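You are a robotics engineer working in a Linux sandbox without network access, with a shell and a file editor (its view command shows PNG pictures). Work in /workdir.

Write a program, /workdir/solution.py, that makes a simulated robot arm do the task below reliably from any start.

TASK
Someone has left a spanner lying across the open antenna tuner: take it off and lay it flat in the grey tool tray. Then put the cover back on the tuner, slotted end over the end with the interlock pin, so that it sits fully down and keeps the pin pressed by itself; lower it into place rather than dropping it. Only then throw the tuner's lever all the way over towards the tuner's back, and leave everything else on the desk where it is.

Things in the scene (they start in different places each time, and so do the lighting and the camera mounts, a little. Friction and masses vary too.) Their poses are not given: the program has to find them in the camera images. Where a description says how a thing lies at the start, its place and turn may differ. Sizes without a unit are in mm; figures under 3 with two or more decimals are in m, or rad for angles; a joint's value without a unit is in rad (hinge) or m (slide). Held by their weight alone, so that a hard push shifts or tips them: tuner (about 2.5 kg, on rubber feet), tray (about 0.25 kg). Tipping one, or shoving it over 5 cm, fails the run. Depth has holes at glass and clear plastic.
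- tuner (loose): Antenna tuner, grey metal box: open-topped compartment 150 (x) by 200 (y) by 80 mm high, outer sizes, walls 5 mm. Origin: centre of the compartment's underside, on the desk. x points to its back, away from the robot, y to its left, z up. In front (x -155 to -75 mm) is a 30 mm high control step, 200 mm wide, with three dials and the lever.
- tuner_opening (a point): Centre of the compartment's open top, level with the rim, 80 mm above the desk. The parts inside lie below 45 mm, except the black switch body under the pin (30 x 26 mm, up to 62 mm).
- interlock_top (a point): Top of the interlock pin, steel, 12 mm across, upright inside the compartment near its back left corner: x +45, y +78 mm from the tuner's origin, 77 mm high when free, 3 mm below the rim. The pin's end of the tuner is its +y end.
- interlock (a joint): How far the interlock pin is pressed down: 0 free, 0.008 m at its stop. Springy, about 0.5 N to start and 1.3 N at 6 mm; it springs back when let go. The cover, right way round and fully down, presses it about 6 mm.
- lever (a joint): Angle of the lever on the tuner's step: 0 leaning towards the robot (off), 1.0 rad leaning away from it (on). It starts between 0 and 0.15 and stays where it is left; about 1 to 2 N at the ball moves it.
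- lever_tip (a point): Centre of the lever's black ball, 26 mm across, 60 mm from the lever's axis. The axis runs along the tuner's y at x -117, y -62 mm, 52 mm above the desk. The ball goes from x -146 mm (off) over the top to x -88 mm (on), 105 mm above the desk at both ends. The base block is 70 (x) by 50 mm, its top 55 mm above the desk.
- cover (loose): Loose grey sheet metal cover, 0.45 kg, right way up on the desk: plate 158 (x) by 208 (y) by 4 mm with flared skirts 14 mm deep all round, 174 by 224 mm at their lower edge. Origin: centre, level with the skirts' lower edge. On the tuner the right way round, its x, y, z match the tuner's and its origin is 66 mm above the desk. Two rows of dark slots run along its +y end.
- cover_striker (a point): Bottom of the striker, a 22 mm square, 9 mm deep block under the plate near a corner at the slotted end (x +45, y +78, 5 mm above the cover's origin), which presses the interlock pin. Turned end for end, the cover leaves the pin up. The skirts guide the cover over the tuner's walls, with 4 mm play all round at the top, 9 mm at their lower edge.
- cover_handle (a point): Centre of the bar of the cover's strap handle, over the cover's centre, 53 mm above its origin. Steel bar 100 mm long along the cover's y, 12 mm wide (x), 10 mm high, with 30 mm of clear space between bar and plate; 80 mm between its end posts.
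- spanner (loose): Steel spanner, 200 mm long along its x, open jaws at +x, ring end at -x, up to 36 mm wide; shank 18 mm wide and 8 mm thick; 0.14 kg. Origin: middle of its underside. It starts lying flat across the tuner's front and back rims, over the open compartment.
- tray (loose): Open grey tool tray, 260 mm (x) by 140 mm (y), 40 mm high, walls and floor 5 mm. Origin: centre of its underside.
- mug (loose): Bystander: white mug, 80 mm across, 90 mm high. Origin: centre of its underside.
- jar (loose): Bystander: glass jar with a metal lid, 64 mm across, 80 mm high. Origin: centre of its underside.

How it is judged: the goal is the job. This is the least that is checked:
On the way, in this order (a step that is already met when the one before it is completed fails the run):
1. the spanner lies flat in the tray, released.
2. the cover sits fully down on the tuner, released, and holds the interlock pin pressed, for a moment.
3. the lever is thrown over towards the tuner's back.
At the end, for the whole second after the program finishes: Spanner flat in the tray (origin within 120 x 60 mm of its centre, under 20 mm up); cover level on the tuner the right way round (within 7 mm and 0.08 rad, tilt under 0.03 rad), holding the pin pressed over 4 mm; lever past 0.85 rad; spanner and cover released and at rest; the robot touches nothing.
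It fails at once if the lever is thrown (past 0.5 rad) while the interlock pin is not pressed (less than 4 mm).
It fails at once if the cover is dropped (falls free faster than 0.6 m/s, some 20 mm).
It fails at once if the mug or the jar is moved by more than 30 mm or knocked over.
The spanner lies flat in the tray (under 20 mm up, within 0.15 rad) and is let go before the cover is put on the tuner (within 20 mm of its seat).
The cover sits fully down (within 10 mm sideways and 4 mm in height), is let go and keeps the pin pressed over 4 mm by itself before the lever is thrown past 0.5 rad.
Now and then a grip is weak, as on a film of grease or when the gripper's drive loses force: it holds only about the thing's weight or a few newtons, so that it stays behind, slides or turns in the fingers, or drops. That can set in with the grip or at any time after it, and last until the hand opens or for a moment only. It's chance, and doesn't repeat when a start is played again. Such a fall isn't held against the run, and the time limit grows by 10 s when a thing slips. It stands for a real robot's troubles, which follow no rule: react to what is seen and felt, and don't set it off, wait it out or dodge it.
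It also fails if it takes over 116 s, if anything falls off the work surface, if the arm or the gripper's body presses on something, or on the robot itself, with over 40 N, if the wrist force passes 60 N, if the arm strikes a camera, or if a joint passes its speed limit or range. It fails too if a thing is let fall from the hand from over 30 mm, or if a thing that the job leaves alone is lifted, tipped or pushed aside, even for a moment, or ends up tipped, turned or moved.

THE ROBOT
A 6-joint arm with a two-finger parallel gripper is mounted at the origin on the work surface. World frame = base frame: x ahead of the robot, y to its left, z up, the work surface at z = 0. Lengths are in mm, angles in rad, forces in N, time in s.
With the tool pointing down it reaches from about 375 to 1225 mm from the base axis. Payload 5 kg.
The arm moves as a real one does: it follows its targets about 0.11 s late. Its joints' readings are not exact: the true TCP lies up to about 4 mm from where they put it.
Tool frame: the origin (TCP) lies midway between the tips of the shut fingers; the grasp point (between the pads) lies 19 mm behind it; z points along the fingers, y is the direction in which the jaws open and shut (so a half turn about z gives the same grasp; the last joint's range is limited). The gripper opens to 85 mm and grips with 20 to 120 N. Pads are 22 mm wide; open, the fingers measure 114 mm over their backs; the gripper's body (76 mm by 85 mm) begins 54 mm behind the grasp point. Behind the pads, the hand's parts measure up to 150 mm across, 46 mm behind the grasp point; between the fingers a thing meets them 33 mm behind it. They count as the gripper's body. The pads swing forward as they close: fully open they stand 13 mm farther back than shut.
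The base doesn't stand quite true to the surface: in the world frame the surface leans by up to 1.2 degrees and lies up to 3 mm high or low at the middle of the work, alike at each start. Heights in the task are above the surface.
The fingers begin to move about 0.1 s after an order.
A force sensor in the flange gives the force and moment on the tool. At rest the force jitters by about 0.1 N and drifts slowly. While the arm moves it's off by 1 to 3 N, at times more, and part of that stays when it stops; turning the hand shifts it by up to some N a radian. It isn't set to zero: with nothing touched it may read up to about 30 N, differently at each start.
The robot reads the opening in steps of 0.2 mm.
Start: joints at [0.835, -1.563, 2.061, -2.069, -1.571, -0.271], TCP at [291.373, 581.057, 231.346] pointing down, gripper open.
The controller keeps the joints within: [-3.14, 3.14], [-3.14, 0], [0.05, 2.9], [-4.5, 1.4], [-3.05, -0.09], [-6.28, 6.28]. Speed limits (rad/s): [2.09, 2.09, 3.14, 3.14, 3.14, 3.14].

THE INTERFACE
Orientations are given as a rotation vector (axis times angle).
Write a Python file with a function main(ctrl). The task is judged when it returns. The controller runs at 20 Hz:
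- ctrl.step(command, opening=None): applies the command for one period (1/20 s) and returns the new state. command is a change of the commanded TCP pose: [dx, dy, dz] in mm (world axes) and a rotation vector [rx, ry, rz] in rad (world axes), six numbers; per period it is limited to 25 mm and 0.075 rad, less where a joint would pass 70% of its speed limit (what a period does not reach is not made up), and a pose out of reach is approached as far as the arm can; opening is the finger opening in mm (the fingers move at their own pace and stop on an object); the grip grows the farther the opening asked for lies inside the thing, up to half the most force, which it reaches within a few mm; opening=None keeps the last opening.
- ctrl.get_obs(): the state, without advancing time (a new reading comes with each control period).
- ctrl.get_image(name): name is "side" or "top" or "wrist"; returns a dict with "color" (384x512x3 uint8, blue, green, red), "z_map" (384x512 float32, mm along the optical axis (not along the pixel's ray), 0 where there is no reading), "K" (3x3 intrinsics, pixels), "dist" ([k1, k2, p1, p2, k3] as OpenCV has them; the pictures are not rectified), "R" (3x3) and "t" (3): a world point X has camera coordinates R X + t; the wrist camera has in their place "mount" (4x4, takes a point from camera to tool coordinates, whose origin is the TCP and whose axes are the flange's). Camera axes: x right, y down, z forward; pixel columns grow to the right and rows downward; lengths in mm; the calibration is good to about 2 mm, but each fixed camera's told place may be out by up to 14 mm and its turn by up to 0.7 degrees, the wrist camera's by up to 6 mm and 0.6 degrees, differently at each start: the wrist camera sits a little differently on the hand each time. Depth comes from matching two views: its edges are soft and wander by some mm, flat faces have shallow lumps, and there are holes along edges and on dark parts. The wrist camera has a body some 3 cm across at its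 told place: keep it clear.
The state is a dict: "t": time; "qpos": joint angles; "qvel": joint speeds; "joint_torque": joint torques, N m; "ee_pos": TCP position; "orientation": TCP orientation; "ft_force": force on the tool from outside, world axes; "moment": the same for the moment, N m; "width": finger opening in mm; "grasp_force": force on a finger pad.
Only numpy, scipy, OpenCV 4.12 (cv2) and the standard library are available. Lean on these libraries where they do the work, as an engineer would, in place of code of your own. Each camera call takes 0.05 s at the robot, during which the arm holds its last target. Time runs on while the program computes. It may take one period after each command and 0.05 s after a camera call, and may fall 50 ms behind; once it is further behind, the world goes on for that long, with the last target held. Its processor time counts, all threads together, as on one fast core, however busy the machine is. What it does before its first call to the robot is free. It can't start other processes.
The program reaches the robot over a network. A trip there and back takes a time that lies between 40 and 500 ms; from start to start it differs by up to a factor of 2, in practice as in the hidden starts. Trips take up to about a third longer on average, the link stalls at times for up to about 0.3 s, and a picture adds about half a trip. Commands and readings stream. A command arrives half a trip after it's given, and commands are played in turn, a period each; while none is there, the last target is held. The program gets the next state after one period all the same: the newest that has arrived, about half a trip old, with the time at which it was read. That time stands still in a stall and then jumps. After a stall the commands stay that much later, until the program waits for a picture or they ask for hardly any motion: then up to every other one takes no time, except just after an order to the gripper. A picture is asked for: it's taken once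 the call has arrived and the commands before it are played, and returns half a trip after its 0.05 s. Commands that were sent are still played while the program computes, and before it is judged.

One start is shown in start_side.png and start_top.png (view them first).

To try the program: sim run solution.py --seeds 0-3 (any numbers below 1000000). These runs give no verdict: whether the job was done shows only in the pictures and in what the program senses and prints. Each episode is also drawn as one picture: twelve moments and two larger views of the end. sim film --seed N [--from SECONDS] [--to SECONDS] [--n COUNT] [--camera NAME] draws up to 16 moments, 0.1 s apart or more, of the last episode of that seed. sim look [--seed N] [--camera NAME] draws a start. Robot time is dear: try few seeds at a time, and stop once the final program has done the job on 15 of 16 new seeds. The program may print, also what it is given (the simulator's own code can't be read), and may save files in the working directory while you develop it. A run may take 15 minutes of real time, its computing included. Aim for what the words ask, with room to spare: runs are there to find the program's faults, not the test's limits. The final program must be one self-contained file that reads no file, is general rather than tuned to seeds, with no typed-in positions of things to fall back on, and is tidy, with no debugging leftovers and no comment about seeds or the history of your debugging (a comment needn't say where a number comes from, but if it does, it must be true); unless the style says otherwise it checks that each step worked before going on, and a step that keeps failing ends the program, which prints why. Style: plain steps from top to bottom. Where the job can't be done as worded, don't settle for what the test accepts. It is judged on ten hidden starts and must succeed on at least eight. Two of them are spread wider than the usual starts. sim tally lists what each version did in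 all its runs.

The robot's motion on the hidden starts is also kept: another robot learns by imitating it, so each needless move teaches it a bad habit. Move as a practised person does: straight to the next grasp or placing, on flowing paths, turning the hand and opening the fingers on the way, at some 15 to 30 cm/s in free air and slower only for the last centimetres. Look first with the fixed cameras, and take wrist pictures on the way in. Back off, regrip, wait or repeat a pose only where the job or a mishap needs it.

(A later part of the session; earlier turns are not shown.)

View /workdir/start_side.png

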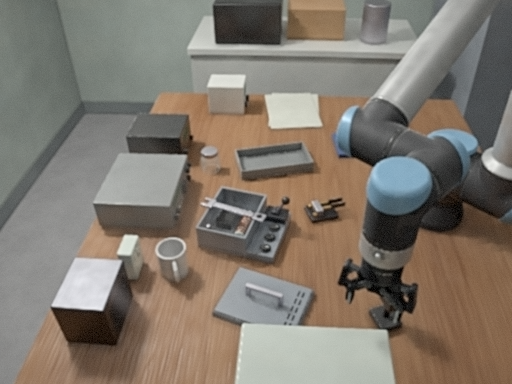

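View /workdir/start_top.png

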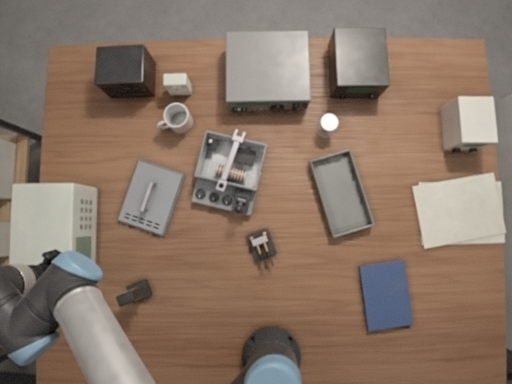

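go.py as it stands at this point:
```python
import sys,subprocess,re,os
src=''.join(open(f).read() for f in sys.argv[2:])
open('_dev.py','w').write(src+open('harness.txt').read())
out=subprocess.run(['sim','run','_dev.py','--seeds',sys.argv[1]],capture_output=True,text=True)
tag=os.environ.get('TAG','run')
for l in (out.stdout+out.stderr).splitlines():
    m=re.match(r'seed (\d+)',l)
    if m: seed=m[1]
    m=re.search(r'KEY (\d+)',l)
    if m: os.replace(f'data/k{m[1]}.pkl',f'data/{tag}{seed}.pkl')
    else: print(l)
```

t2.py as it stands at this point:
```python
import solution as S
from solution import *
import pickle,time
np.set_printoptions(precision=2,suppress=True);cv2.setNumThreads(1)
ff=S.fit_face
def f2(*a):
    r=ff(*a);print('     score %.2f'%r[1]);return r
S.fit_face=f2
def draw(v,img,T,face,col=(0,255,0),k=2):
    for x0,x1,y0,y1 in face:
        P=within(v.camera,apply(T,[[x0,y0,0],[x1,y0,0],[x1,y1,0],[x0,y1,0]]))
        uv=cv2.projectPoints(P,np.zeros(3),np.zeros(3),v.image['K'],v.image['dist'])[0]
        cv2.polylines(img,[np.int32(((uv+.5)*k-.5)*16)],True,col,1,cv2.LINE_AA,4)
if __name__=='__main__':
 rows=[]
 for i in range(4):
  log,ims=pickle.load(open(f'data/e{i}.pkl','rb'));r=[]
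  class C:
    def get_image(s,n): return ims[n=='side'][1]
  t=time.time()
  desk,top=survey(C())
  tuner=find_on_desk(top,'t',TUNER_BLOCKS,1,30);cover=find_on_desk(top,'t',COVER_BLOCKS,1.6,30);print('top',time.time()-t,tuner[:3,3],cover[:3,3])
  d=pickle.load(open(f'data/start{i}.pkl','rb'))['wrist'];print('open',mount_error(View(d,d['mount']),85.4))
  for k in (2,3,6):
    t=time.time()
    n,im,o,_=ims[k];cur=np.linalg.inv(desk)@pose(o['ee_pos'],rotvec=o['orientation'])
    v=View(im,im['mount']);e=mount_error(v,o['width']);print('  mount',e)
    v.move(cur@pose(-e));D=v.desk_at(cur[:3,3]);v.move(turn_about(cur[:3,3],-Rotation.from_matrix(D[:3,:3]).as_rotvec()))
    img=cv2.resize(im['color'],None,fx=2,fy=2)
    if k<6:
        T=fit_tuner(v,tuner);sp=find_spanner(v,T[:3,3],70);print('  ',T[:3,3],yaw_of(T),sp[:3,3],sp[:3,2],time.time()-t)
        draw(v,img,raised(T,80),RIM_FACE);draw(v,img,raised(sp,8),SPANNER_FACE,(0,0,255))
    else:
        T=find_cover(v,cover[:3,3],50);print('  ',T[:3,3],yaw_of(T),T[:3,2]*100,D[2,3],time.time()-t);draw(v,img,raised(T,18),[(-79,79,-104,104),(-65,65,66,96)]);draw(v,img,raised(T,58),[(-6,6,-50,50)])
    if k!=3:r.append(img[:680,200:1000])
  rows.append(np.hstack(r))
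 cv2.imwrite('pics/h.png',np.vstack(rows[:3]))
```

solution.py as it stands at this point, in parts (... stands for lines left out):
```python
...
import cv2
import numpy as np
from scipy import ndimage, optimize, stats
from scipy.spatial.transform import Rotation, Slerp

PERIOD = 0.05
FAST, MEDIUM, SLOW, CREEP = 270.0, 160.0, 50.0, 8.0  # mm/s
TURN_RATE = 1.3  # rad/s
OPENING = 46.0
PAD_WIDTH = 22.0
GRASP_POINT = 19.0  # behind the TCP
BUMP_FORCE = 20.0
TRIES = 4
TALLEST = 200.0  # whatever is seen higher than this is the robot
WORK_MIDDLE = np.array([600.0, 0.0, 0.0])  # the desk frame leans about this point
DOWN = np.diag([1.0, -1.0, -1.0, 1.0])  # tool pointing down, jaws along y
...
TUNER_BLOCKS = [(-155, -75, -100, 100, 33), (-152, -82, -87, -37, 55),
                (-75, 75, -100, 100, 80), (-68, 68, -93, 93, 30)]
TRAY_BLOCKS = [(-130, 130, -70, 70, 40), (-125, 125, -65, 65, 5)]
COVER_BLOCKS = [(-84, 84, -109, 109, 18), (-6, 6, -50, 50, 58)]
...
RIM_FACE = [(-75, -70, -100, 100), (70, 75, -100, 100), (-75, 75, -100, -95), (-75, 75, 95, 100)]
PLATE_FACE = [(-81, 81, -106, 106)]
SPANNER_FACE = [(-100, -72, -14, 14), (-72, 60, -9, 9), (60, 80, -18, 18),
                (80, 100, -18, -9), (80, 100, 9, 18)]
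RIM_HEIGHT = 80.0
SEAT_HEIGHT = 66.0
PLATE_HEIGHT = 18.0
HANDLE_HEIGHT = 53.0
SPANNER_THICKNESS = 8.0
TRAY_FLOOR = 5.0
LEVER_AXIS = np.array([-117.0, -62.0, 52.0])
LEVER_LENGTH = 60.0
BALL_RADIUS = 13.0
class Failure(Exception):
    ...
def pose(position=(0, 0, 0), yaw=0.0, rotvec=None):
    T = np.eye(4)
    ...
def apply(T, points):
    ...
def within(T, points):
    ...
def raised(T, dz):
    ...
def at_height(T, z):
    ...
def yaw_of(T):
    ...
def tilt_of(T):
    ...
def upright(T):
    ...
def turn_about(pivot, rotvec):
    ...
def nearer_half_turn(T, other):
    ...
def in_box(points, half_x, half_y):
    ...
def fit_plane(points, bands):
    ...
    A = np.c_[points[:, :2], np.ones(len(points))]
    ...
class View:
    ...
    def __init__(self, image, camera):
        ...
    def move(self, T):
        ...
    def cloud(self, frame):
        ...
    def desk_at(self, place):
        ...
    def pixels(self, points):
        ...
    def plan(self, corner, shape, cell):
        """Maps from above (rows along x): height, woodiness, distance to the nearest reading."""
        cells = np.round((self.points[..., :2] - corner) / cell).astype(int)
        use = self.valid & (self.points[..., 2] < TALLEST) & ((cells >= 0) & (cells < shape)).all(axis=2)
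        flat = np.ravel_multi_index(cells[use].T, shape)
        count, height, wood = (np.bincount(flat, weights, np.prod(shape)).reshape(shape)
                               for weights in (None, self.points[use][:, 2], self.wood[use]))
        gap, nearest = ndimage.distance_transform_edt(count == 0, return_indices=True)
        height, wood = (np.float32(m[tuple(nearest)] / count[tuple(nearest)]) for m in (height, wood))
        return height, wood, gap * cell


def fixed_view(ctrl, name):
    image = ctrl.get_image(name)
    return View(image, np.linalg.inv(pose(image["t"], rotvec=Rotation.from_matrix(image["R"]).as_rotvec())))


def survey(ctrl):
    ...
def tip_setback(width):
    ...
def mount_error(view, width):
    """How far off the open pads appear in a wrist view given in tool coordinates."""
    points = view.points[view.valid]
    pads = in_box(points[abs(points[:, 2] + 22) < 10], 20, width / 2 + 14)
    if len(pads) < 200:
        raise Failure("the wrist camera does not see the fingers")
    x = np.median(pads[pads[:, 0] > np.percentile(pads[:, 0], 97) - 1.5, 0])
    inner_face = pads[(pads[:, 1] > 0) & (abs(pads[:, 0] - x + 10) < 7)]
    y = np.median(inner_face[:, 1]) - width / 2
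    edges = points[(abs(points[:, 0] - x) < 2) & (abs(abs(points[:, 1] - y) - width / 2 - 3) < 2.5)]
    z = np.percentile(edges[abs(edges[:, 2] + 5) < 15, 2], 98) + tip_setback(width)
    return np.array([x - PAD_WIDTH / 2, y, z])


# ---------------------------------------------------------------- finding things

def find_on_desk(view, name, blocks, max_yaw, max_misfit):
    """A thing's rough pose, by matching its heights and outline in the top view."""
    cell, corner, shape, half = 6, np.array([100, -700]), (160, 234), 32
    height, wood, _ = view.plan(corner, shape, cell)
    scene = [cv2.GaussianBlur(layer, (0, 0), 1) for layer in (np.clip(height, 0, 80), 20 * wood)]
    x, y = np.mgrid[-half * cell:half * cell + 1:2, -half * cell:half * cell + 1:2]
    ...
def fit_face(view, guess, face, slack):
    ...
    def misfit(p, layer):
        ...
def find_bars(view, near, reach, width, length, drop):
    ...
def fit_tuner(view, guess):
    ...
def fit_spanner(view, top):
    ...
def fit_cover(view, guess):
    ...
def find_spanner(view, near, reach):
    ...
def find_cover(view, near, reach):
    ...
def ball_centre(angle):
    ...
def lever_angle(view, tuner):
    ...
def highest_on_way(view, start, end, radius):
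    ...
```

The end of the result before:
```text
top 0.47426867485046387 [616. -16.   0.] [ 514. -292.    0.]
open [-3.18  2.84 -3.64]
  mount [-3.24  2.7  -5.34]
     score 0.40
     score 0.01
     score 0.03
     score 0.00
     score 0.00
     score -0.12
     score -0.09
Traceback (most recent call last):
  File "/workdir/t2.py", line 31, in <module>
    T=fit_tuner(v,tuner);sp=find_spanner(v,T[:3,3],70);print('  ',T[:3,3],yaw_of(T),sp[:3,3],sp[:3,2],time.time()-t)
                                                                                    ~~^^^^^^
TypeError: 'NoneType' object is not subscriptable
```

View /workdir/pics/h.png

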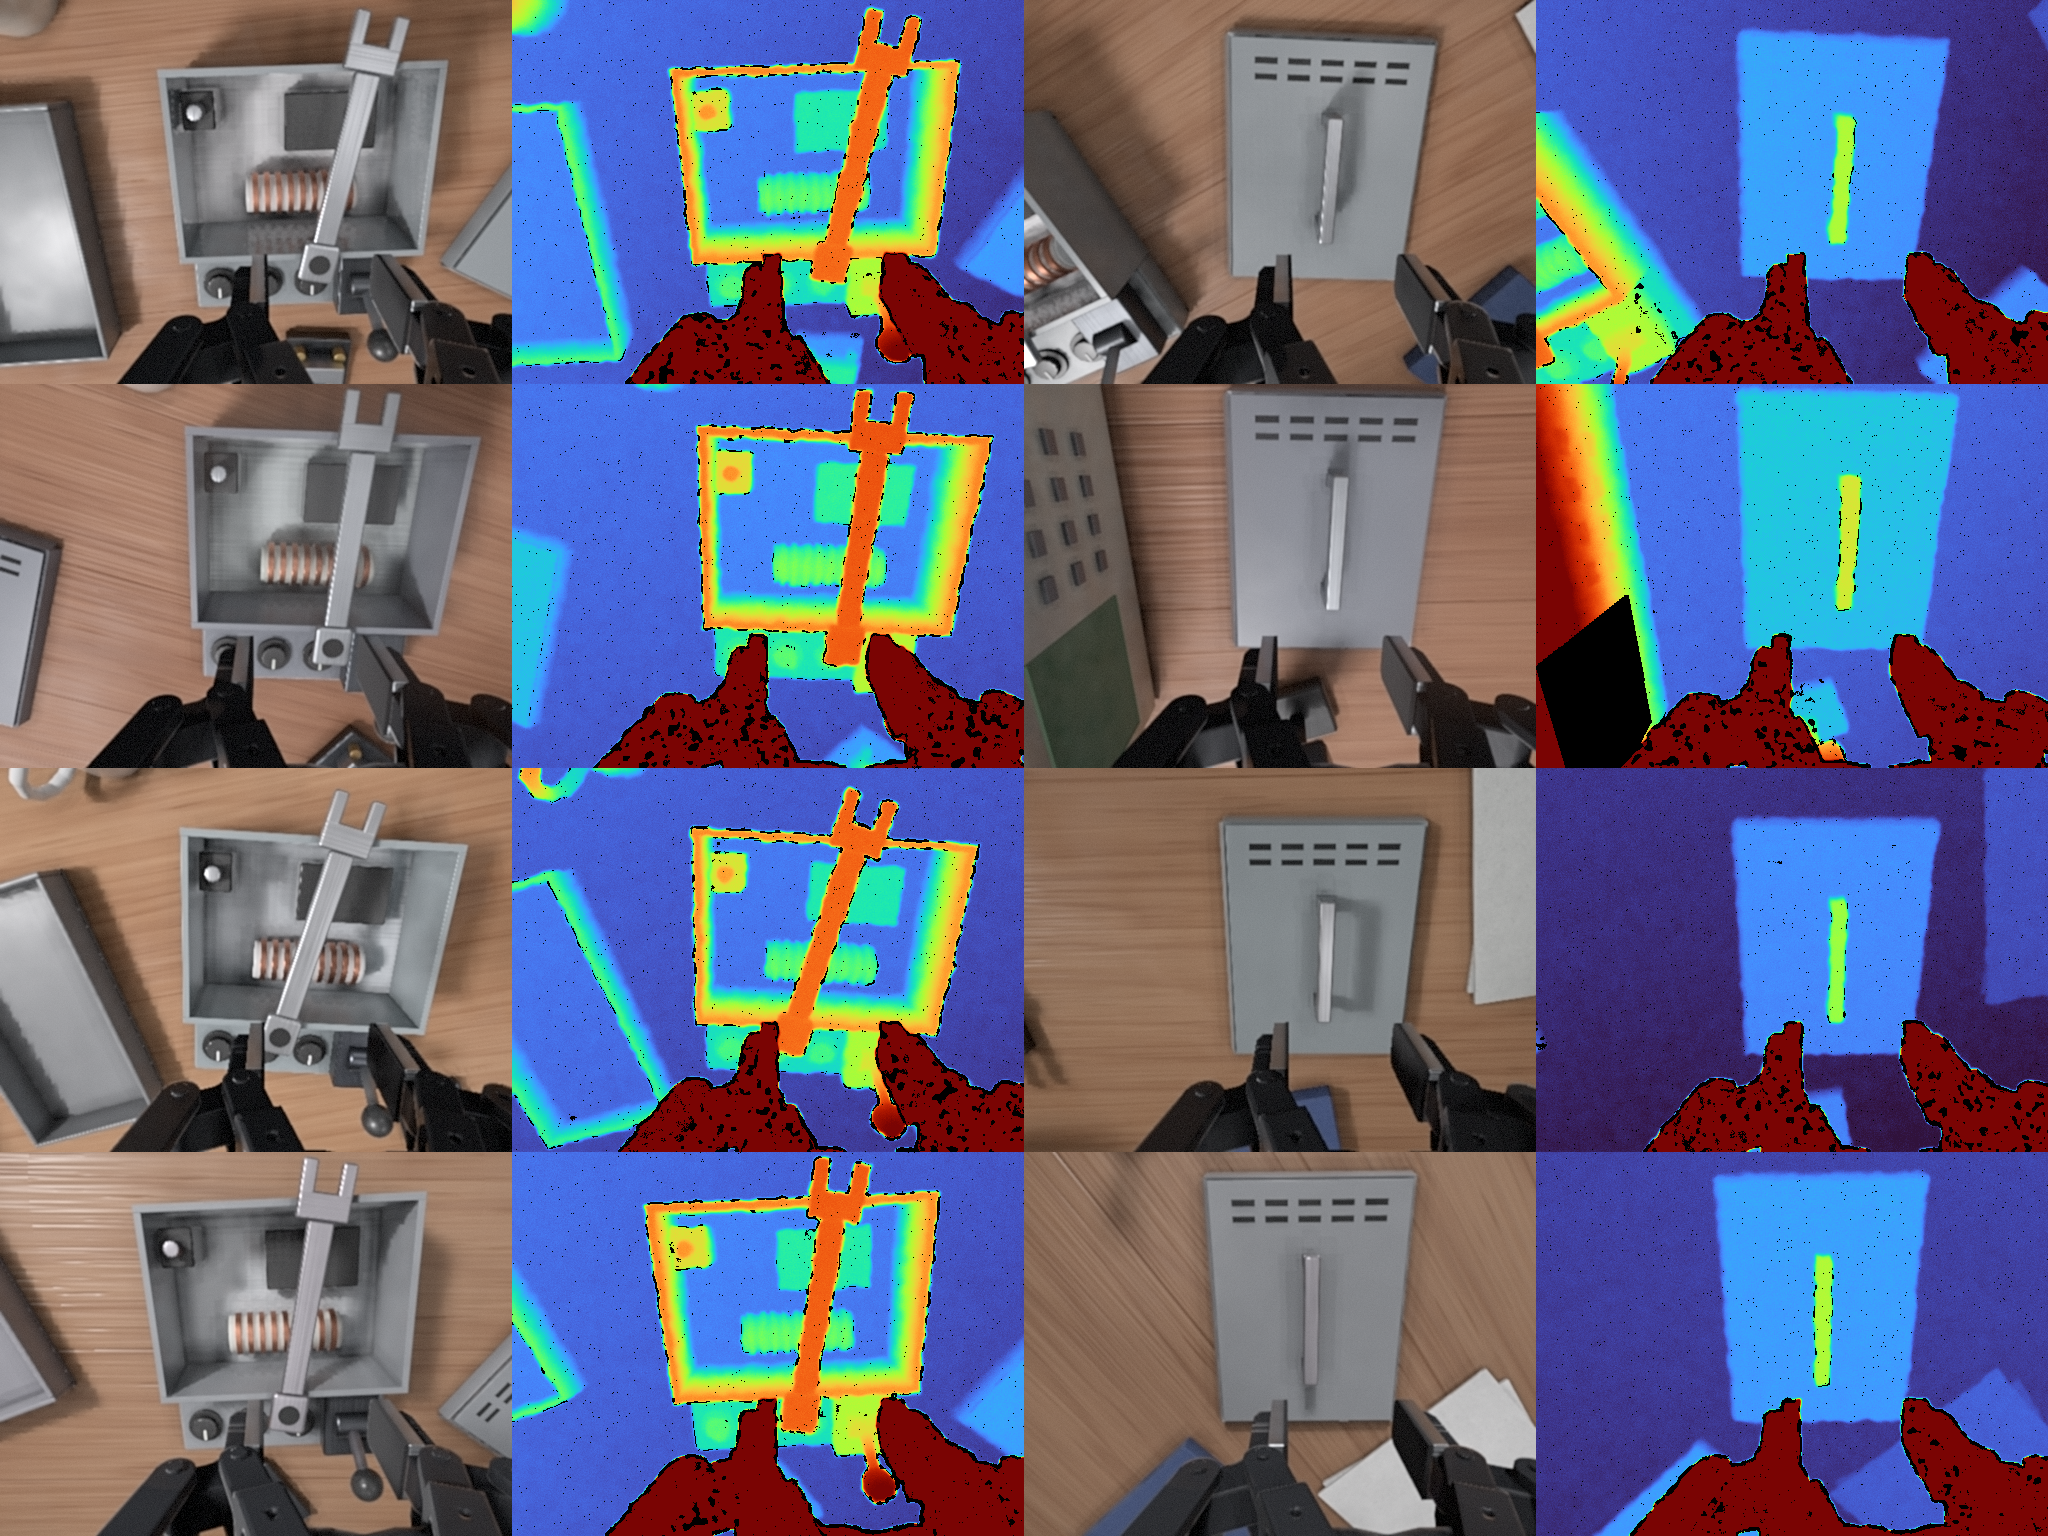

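```bash
cd /workdir; python3 - <<'E'
s=open('solution.py').read()
a=s.index("        flat = np.ravel_multi_index(cells[use].T");b=s.index("def fixed_view")
s=s[:a]+'''        index = tuple(cells[use].T)
        height, wood = np.full(shape, -np.inf), np.zeros(shape, np.float32)
        np.maximum.at(height, index, self.points[use][:, 2])
        topmost = self.points[use][:, 2] == height[index]
        wood[tuple(cells[use][topmost].T)] = self.wood[use][topmost]
        gap, nearest = ndimage.distance_transform_edt(np.isinf(height), return_indices=True)
        return np.float32(height[tuple(nearest)]), wood[tuple(nearest)], gap * cell


'''+s[b:]
s=s.replace('''# ---------------------------------------------------------------- finding things
''','''def hide_hand(view):
    """Drop the gripper's pixels from a wrist view given in tool coordinates."""
    x, y, z = np.moveaxis(view.points, 2, 0)
    hand = view.valid & (abs(x) < 40) & (z < -35)
    fingers = view.valid & (abs(x) < 13) & (abs(y) < 75) & (z < 0)
    view.valid &= cv2.dilate(np.uint8(hand | fingers), np.ones((13, 13))) == 0


# ---------------------------------------------------------------- finding things
''')
open('solution.py','w').write(s)
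s=open('t2.py').read()
s=s.replace("v.move(cur@pose(-e));","v.move(pose(-e));hide_hand(v);v.move(cur);")
open('t2.py','w').write(s)
E
rm pics/h.png; OMP_NUM_THREADS=1 python3 t2.py
```

```text
top 0.6630043983459473 [616. -16.   0.] [ 514. -292.    0.]
open [-3.18  2.84 -3.64]
  mount [-3.24  2.7  -5.34]
     score 0.39
     score 0.47
     score 0.64
   [601.31 -13.15  -3.16] -0.06848606290785356 [606.27 -43.51  77.26] [0.   0.01 1.  ] 0.24857330322265625
  mount [-3.17  2.75 -6.04]
     score 0.39
     score 0.48
     score 0.63
   [600.53 -11.66  -3.79] -0.06840748867598326 [606.32 -42.24  76.67] [0. 0. 1.] 0.2468705177307129
  mount [-3.13  2.81 -5.44]
     score 0.82
   [ 506.51 -296.46   -2.56] -2.1330652690097436 [ -0.09  -0.2  100.  ] -3.1862401585459508 0.24016547203063965
top 0.6449263095855713 [616. 116.   0.] [412. 428.   0.]
open [-1.89 -3.41 -2.29]
  mount [-1.98 -3.34 -3.97]
     score 0.28
     score 0.63
     score 0.50
   [625.72  94.18  -0.9 ] 0.26429152355080365 [630.62  77.6   79.06] [0.   0.01 1.  ] 0.2172863483428955
  mount [-2.06 -3.3  -4.31]
     score 0.29
     score 0.67
     score 0.52
   [624.86  95.97  -1.13] 0.2672648244361105 [630.2   79.45  78.86] [0. 0. 1.] 0.21594667434692383
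  mount [-1.97 -3.47 -3.82]
     score 0.82
   [424.75 411.7   -2.64] -1.6162779359366748 [  0.06   0.15 100.  ] -3.0633295589654854 0.20299029350280762
top 0.6513738632202148 [604.  80.   0.] [ 406. -358.    0.]
open [-4.66  1.57 -1.63]
  mount [-4.45  1.59 -4.01]
     score 0.31
     score 0.50
     score 0.60
   [594.98  75.83  -3.44] -0.2572759656572298 [599.17  76.98  76.87] [ 0. -0.  1.] 0.24074840545654297
  mount [-4.57  1.71 -2.06]
     score 0.30
     score 0.50
     score 0.61
   [594.24  77.67  -1.38] -0.25085748518312145 [597.55  79.3   78.91] [-0. -0.  1.] 0.23669934272766113
  mount [-4.54  1.49 -1.96]
     score 0.80
   [ 394.51 -367.6     1.58] -1.5898305099812133 [  0.04   0.1  100.  ] 1.0210853803700257 0.22867846488952637
top 0.6293537616729736 [562. -40.   0.] [ 442. -346.    0.]
open [ 0.71  0.9  -4.49]
  mount [ 0.57  0.89 -6.56]
     score 0.30
     score 0.48
     score 0.59
   [563.62 -31.66  -2.72] 0.03994359425011409 [562.17 -48.7   77.4 ] [-0.   -0.01  1.  ] 0.23057937622070312
  mount [ 0.41  0.9  -5.77]
     score 0.32
     score 0.49
     score 0.59
   [563.29 -30.43  -1.86] 0.04914323273891152 [562.03 -47.24  78.26] [-0. -0.  1.] 0.23146295547485352
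  mount [ 0.45  0.79 -7.  ]
     score 0.83
   [ 434.82 -347.83   -6.01] -0.584208607129916 [  0.07   0.06 100.  ] -6.602627397562516 0.23900365829467773
```

View /workdir/pics/h.png

```bash
cd /workdir; cat > v7.py <<'E'
from solution import *
import pickle
np.set_printoptions(precision=2,suppress=True)
out=[]
for i in range(4):
  log,ims=pickle.load(open(f'data/e{i}.pkl','rb'));r=[]
  for k in (2,3,6):
    n,im,o,_=ims[k];v=View(im,im['mount']);e=mount_error(v,o['width']);e[2]=0;v.move(pose(-e))
    y,z=np.meshgrid(np.arange(-70,70,.25),np.arange(-80,10,.25))
    idx,seen=v.pixels(np.dstack([0*y+11,y,z]))
    if k==2: r.append((255*(im['color'][idx]/255.)**.6).astype(np.uint8))
    if k!=3:
      c=cv2.applyColorMap(np.clip((v.points[idx][...,0]+5)*9,0,255).astype(np.uint8),cv2.COLORMAP_TURBO);c[~seen]=0;c[::40,::3]=255;r.append(c)
  out.append(np.hstack(r))
cv2.imwrite('pics/g.png',np.vstack(out))
E
python3 v7.py
```

View /workdir/pics/g.png

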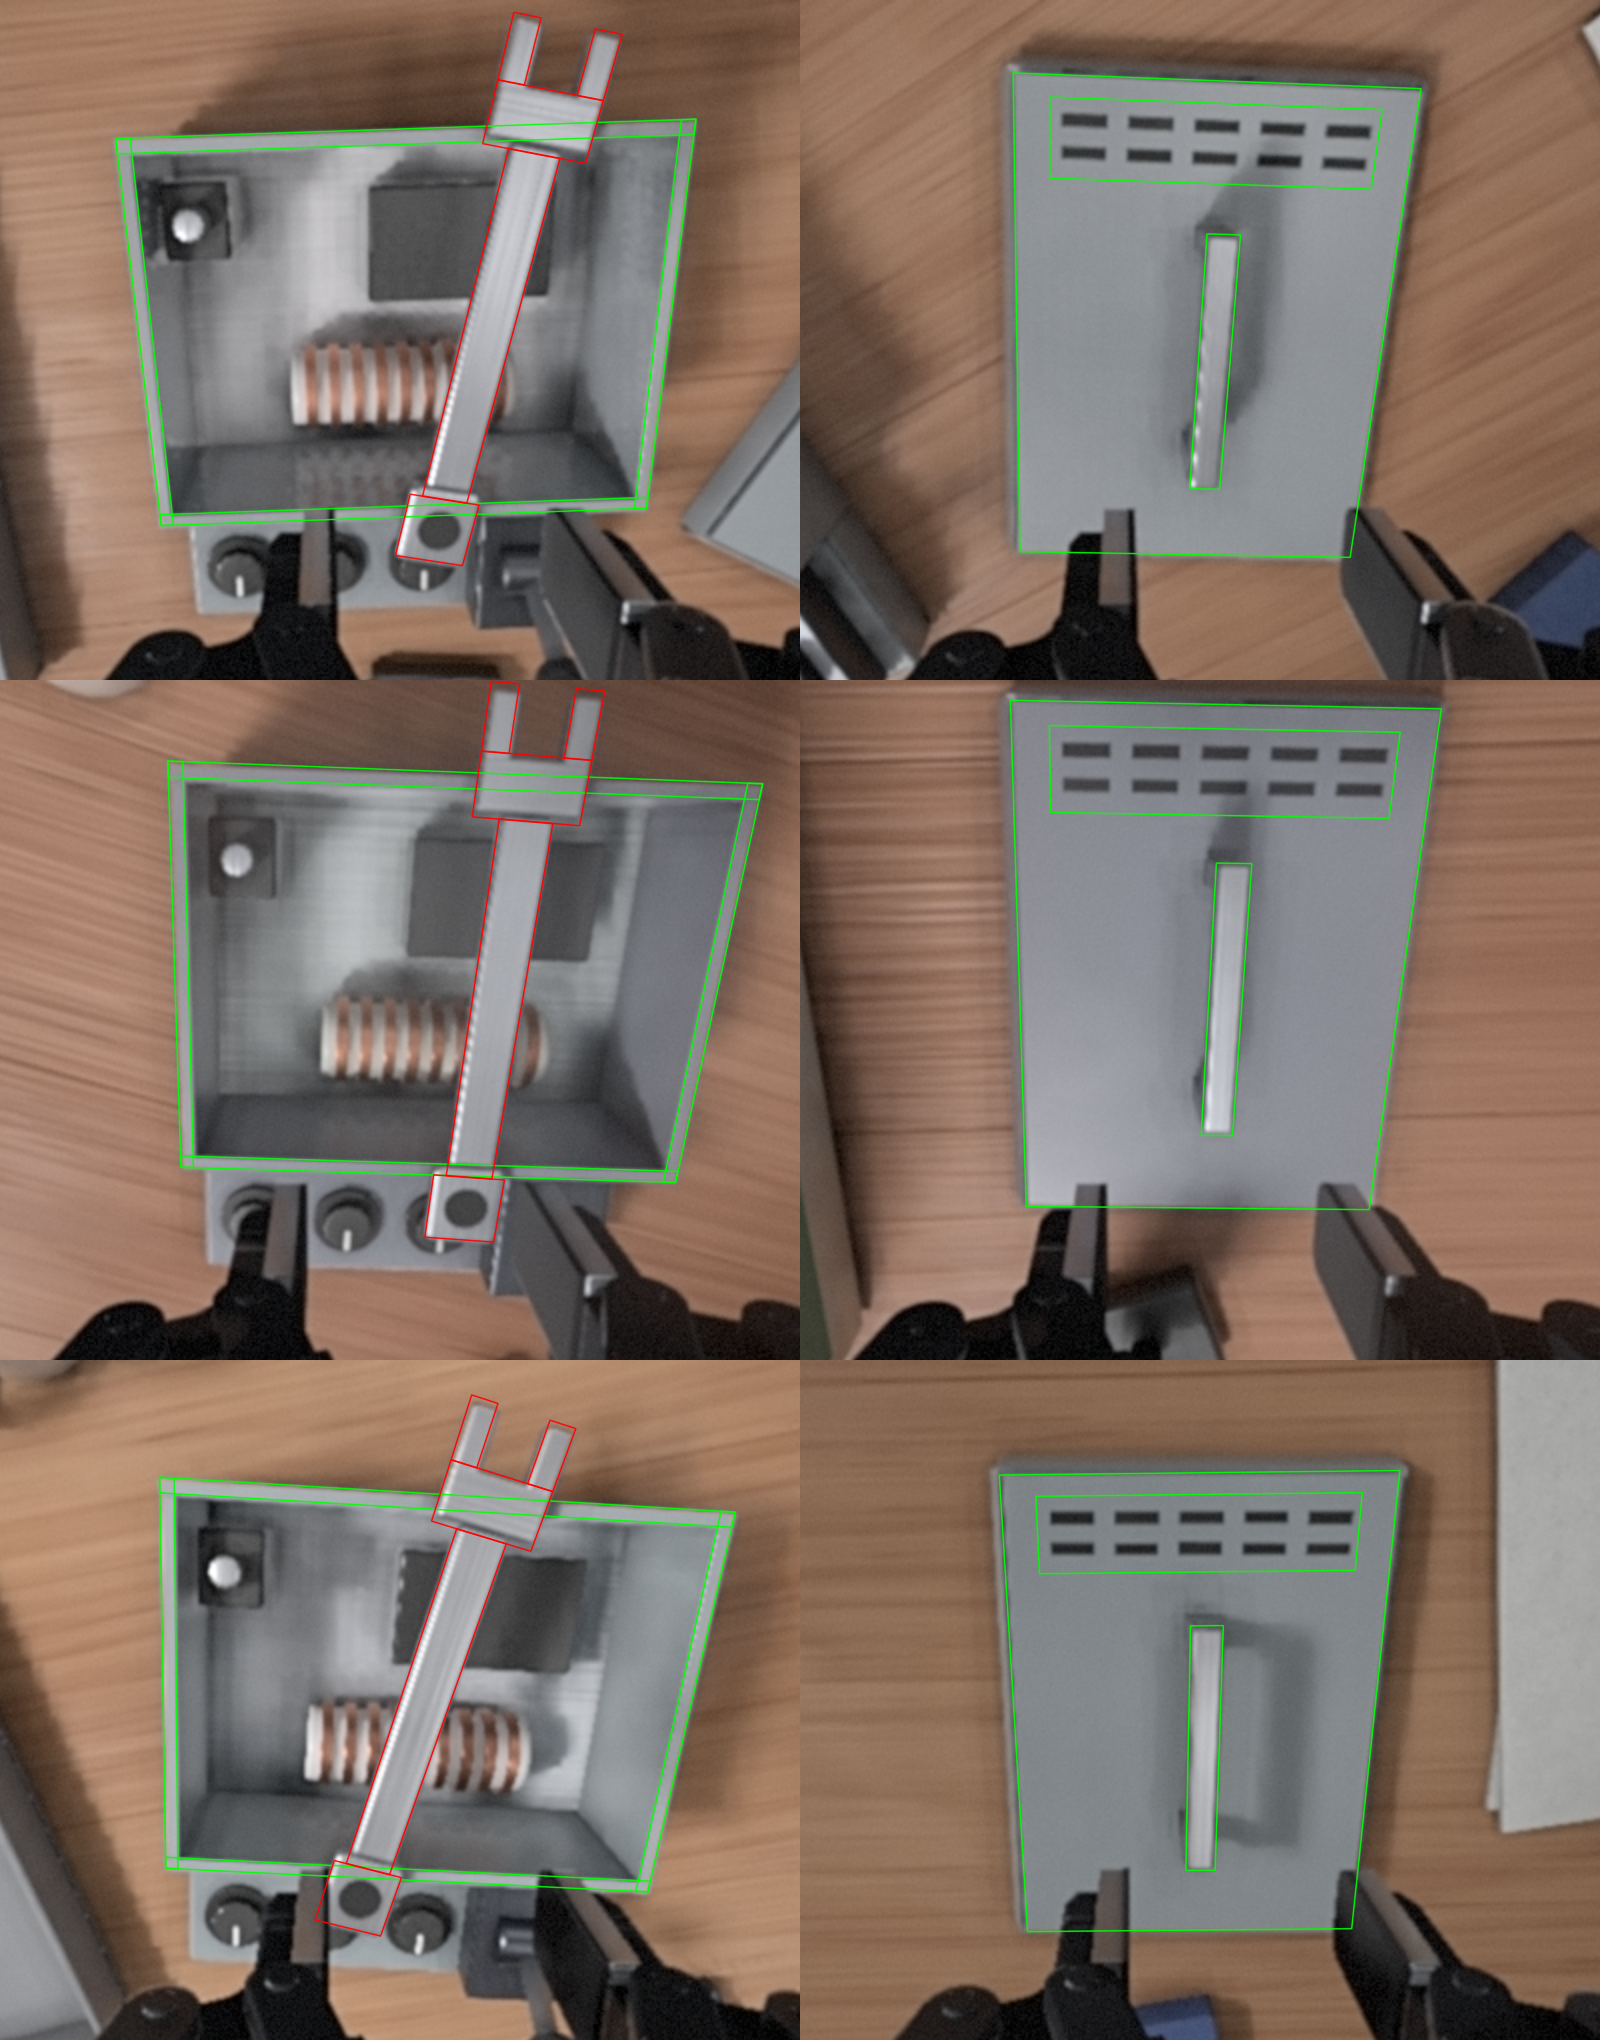

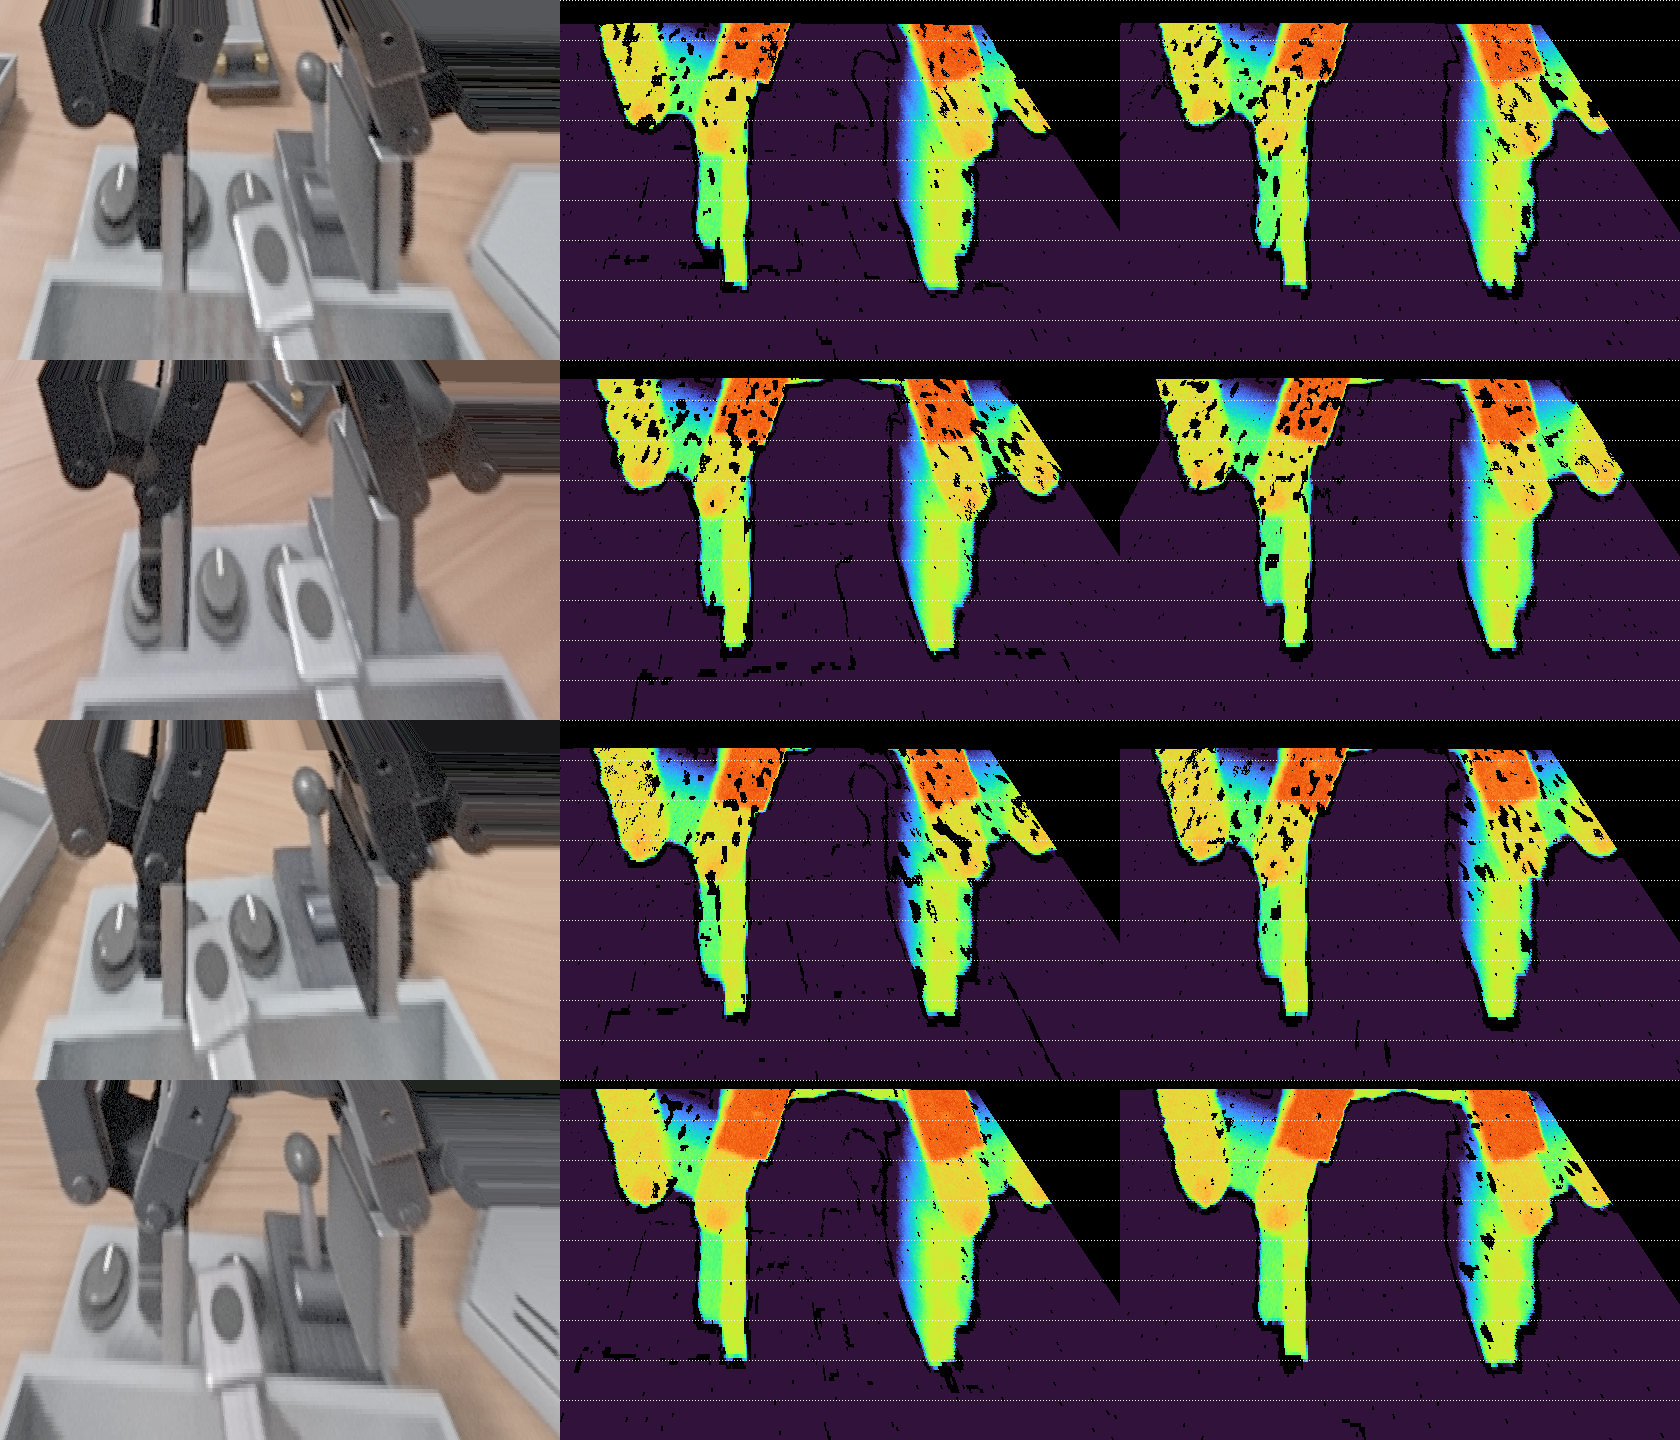

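```bash
cd /workdir; python3 - <<'E'
s=open('solution.py').read()
a=s.index("    edges = points[(abs(points[:, 0] - x) < 2)");b=s.index("    return np.array([x - PAD_WIDTH / 2, y, z])")
s=s[:a]+'''    across, along = np.meshgrid(np.outer([-1, 1], width / 2 + np.arange(2, 5, 0.5)), np.arange(-20, 10, 0.2))
    index, seen = view.pixels(np.dstack([np.full(along.shape, x), y + across, along]))
    on_pad = view.points[index][..., 0] > x - 8
    last_on = np.where(seen & on_pad, along, -20).max(axis=0)
    first_off = np.where(seen & ~on_pad, along, 10).min(axis=0)
    z = np.median(last_on + first_off) / 2 + tip_setback(width)
'''+s[b:]
s+='''

# ---------------------------------------------------------------- the arm

class Arm:
    """Smooth moves, the gripper and the wrist camera, all in the desk frame."""

    def __init__(self, ctrl, desk):
        self.ctrl, self.desk = ctrl, desk
        self.state = ctrl.get_obs()
        self.target = self.tool()
        self.camera_fix = None

    def tool(self):
        return np.linalg.inv(self.desk) @ pose(self.state["ee_pos"], rotvec=self.state["orientation"])

    def is_holding(self):
        return self.state["width"] > 5

    def step(self, target, opening=None):
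        old, new = self.desk @ self.target, self.desk @ target
        turn = Rotation.from_matrix(new[:3, :3] @ old[:3, :3].T).as_rotvec()
        self.state = self.ctrl.step(np.r_[new[:3, 3] - old[:3, 3], turn], opening)
        self.target = target

    def path(self, legs):
        """One pose per period along (pose, speed) legs, with corners and ends rounded."""
        poses = np.array([self.target] + [target for target, _ in legs])
        turns = Rotation.from_matrix(poses[:, :3, :3])
        travel = np.linalg.norm(np.diff(poses[:, :3, 3], axis=0), axis=1) / [speed for _, speed in legs]
        turning = (turns[1:] * turns[:-1].inv()).magnitude() / TURN_RATE
        times = np.r_[0, np.cumsum(np.maximum(travel, turning) + 1e-3)]
        window = np.hanning(11)[1:-1] / np.hanning(11).sum()
        lead = len(window) // 2
        ticks = np.clip(np.arange(1 - lead, times[-1] / PERIOD + lead + 1) * PERIOD, 0, times[-1])
        places = np.column_stack([np.interp(ticks, times, axis) for axis in poses[:, :3, 3].T])
        quats = Slerp(times, turns)(ticks).as_quat()
        quats[1:] *= np.cumprod(np.sign((quats[1:] * quats[:-1]).sum(axis=1)))[:, None]
        smooth = ndimage.convolve1d(np.c_[places, quats], window, axis=0, mode="nearest")
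        return [pose(row[:3], rotvec=Rotation.from_quat(row[3:]).as_rotvec()) for row in smooth]

    def move(self, *legs, opening=None, max_force=BUMP_FORCE, loaded=False):
        """Follow the legs. Stops short and returns False on contact or if the load is lost."""
        free = self.state["ft_force"]
        for target in self.path(legs):
            if np.linalg.norm(self.state["ft_force"] - free) > max_force:
                return False
            if loaded and not self.is_holding():
                self.brake(target[:3, 3] - self.target[:3, 3])
                return False
            self.step(target, opening)
            opening = None
        return True

    def brake(self, stride):
        for share in (0.8, 0.55, 0.3, 0.1):
            self.step(pose(stride * share) @ self.target)

    def grip(self):
        """Shut the fingers; True if they have closed on something."""
        self.step(self.target, 0.0)
        widths = {}
        for _ in range(50):
            self.step(self.target)
            widths[self.state["t"]] = self.state["width"]
            latest = list(widths.values())[-3:]
            if latest[0] < 24 and np.ptp(latest) < 0.5:
                break
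        return self.is_holding()

    def release(self):
        clear = min(self.state["width"] + 8, OPENING - 2)
        self.step(self.target, OPENING)
        for _ in range(40):
            if self.state["width"] > clear:
                return
            self.step(self.target)
        raise Failure("the fingers do not open")

    def look(self):
        """A wrist view. The first one calibrates the camera on the open pads and the desk."""
        for _ in range(2):
            self.step(self.target)
        image = self.ctrl.get_image("wrist")
        self.state = self.ctrl.get_obs()
        tool = self.tool()
        if self.camera_fix is None:
            view = View(image, image["mount"])
            shift = pose(-mount_error(view, self.state["width"]))
            view.move(tool @ shift)
            lean = Rotation.from_matrix(view.desk_at(tool[:3, 3])[:3, :3]).as_rotvec()
            self.camera_fix = pose(rotvec=-lean @ tool[:3, :3]) @ shift
        view = View(image, self.camera_fix @ image["mount"])
        hide_hand(view)
        view.move(tool)
        return view
'''
s=s.replace("OPENING = 46.0","OPENING = 50.0")
open('solution.py','w').write(s)
E
cat > exp2.py <<'E'

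def main(ctrl):
    np.set_printoptions(precision=2,suppress=True)
    desk,top=survey(ctrl);arm=Arm(ctrl,desk)
    cover=find_on_desk(top,'t',COVER_BLOCKS,1.6,30)
    arm.move((nearer_half_turn(cover@pose([0,0,195],np.pi/2)@DOWN,arm.target),FAST),opening=OPENING)
    v=arm.look();c=find_cover(v,cover[:3,3],50);print(arm.camera_fix[:3,3],c[:3,3])
    arm.camera_fix=None
    v=arm.look();c=find_cover(v,cover[:3,3],50);print(arm.camera_fix[:3,3],c[:3,3])
    T=nearer_half_turn(c@pose([0,75,18],np.pi/2)@DOWN,arm.target)
    arm.move((raised(T,70),FAST),(raised(T,8),MEDIUM),opening=18)
    for _ in range(8): arm.step(arm.target)
    f0=arm.state['ft_force']
    for k in range(110):
        arm.step(raised(arm.target,-.15));f=arm.state['ft_force']-f0
        if f[2]>.7: print(round(arm.target[2,3]-T[2,3],2),round(arm.tool()[2,3]-T[2,3],2),f)
        if f[2]>10:break
    for _ in range(12): arm.step(arm.target)
    print(round(arm.target[2,3]-T[2,3],2),round(arm.tool()[2,3]-T[2,3],2),arm.state['ft_force']-f0)
    arm.move((raised(T,20),SLOW),max_force=100)
E
TAG=f python3 go.py 2-5 solution.py exp2.py
```

```text
seed 2: ran (14.23 s, 0.53 s of it while the program computed)
  peaks (forces smoothed over 0.04 s; joint_speed as a share of its limit): {'wrist_N': 37.67, 'joint_speed': 0.39}
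  printed:
    [ 4.43 -1.54  2.96] [ 395.25 -365.92    0.57]
    [ 4.66 -1.49  2.46] [ 395.57 -365.25    1.15]
    1.4 2.79 [ 0.02 -0.29  1.21]
    1.25 2.7 [-1.58  1.22  5.06]
    1.1 2.64 [-2.63  2.3   8.19]
    0.95 2.59 [-3.26  2.85 11.03]
    0.95 2.26 [-7.46  7.58 35.55]
    end t 11.9
seed 3: ran (12.67 s, 0.52 s of it while the program computed)
  peaks (forces smoothed over 0.04 s; joint_speed as a share of its limit): {'wrist_N': 35.49, 'joint_speed': 0.36}
  printed:
    [-0.55 -0.75  7.92] [ 435.75 -345.01   -6.44]
    [-0.53 -0.75  7.22] [ 436.06 -344.01   -5.79]
    3.8 4.93 [-1.25  1.82  4.12]
    3.65 4.85 [-3.28  3.17  9.6 ]
    3.5 4.81 [-3.96  3.88 12.39]
    3.5 4.55 [-8.08  7.81 33.44]
    end t 10.575
seed 4: ran (10.86 s, 0.54 s of it while the program computed)
  peaks (forces smoothed over 0.04 s; joint_speed as a share of its limit): {'wrist_N': 29.49, 'joint_speed': 0.42}
  printed:
    [-1.32 -0.67 -0.72] [419.5  411.17  -3.63]
    [-1.29 -0.48 -0.32] [419.6  410.8   -4.03]
    7.7 8.12 [-0.11 -0.18  0.78]
    7.55 8.01 [-0.12 -0.02  0.82]
    7.4 7.98 [-0.19 -0.01  0.79]
    7.25 7.99 [-0.21  0.09  0.74]
    6.95 7.95 [-0.17 -0.03  0.94]
    6.8 7.88 [0.08 0.28 1.02]
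    6.65 7.75 [-0.01  0.23  0.7 ]
    6.5 7.56 [-0.06  0.03  0.78]
    4.4 5.49 [-0.28 -0.47  0.78]
    4.25 5.34 [-0.39 -0.34  0.75]
    3.95 5.06 [-0.26 -0.32  0.72]
    3.8 4.86 [-0.26 -0.04  0.98]
    3.65 4.71 [-0.24 -0.43  0.96]
    3.35 4.44 [-0.09 -0.22  0.82]
    3.05 4.11 [ 0.07 -0.13  0.75]
    2.75 3.81 [ 0.25 -0.24  0.89]
    2.45 3.56 [-0.13 -0.38  0.85]
    2.3 3.45 [-0.85 -1.24  3.95]
    2.15 3.42 [-1.49 -1.82  5.45]
    2.0 3.37 [-2.1  -2.35  7.91]
    1.85 3.3 [-2.66 -2.92 10.76]
    1.85 3.03 [-7.02 -5.43 28.11]
    end t 8.65
seed 5: ran (12.17 s, 0.47 s of it while the program computed)
  peaks (forces smoothed over 0.04 s; joint_speed as a share of its limit): {'wrist_N': 29.59, 'joint_speed': 0.34}
  printed:
    [-3.89 -2.39 -0.07] [ 466.84 -234.13   -0.77]
    [-3.95 -2.22  2.04] [ 466.68 -233.71   -2.79]
    4.1 5.09 [-0.26  1.11  3.29]
    3.95 5.02 [-1.39  1.79  7.07]
    3.8 4.97 [-2.09  2.22 10.09]
    3.8 4.74 [-6.3   4.62 28.36]
    end t 10.0833
seed 2 drawn, picture: /workdir/pics/film_16_2.png
seed 3 drawn, picture: /workdir/pics/film_16_3.png
seed 4 drawn, picture: /workdir/pics/film_16_4.png
seed 5 drawn, picture: /workdir/pics/film_16_5.png
4 run
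```

```bash
cd /workdir; cat > v8.py <<'E'
from solution import *
import pickle
np.set_printoptions(precision=2,suppress=True)
def top(im,width):
    v=View(im,im['mount']);e=mount_error(v,width);x=e[0]+11;y=e[1];r=[]
    for sides in([-1],[1],[-1,1]):
      across, along = np.meshgrid(np.outer(sides, width / 2 + np.arange(2, 5, 0.25)), np.arange(-56, -28, 0.1))
      idx,_=v.pixels(np.dstack([np.full(along.shape, x), y + across, along]))
      g=ndimage.gaussian_filter1d(np.log(v.grey[idx].mean(1)+10),6,order=1);k=g.argmax();g2=g.copy();g2[max(k-20,0):k+20]=0
      r+=[along[k,0]]
    return np.array(r+[g[k]*100,g2.max()*100,e[2]])
for i in range(8):
  print(i,'open',top(pickle.load(open(f'data/start{i}.pkl','rb'))['wrist'],85.4))
  for tag,ks in(('e',(2,3,6)),('f',(2,3))):
    try: log,ims=pickle.load(open(f'data/{tag}{i}.pkl','rb'))
    except: continue
    for k in ks: print('  ',tag,round(ims[k][2]['width']),top(ims[k][1],ims[k][2]['width']))
E
python3 v8.py
```

```text
0 open [-52.6  -51.2  -52.4    6.85   1.24  -5.04]
   e 46 [-41.6  -43.3  -41.7    3.33   2.35  -5.94]
   e 46 [-41.7  -43.4  -41.8    3.47   2.3   -5.39]
   e 46 [-41.6  -41.7  -41.6    3.62   2.09  -5.69]
1 open [-52.   -51.4  -51.8    8.29   0.23  -4.84]
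   e 46 [-42.9  -43.2  -43.1    3.36   1.53  -4.74]
   e 46 [-42.7  -42.8  -42.7    3.41   1.16  -5.89]
   e 46 [-43.   -42.2  -42.8    3.16   1.61  -4.54]
2 open [-49.7  -50.7  -50.4    5.19   0.89  -2.14]
   e 46 [-39.3  -41.   -40.8    2.75   2.05  -3.14]
   e 46 [-38.9  -40.8  -39.2    2.8    2.09  -3.49]
   e 46 [-39.1  -41.   -40.9    2.83   1.51  -1.99]
   f 50 [-39.8  -41.8  -41.8    2.31   1.84  -3.02]
   f 50 [-39.5  -44.3  -41.5    2.13   1.78  -2.52]
3 open [-55.   -53.3  -53.4    4.21   0.96  -5.44]
   e 46 [-43.4  -44.6  -43.4    2.52   0.8   -6.89]
   e 46 [-43.2  -44.3  -43.2    2.52   0.68  -7.14]
   e 46 [-42.8  -44.7  -42.7    3.85   2.22  -6.89]
   f 50 [-43.6  -45.4  -43.5    4.13   2.01  -7.92]
   f 50 [-43.5  -45.3  -43.4    4.14   2.06  -7.22]
4 open [-45.9  -45.   -45.7    4.52   0.69   0.51]
   f 50 [-36.1  -35.4  -35.6    4.06   0.96   0.73]
   f 50 [-36.3  -35.3  -35.6    4.07   0.9    0.33]
5 open [-47.   -48.   -47.3    4.84   0.42   0.76]
   f 50 [-39.3  -39.7  -39.3    2.3    0.88   0.08]
   f 50 [-39.4  -39.9  -39.5    2.23   0.74  -2.02]
6 open [-54.8  -54.2  -54.6    4.08   0.21  -6.44]
7 open [-54.6  -50.9  -51.     3.18   1.99  -4.34]
```

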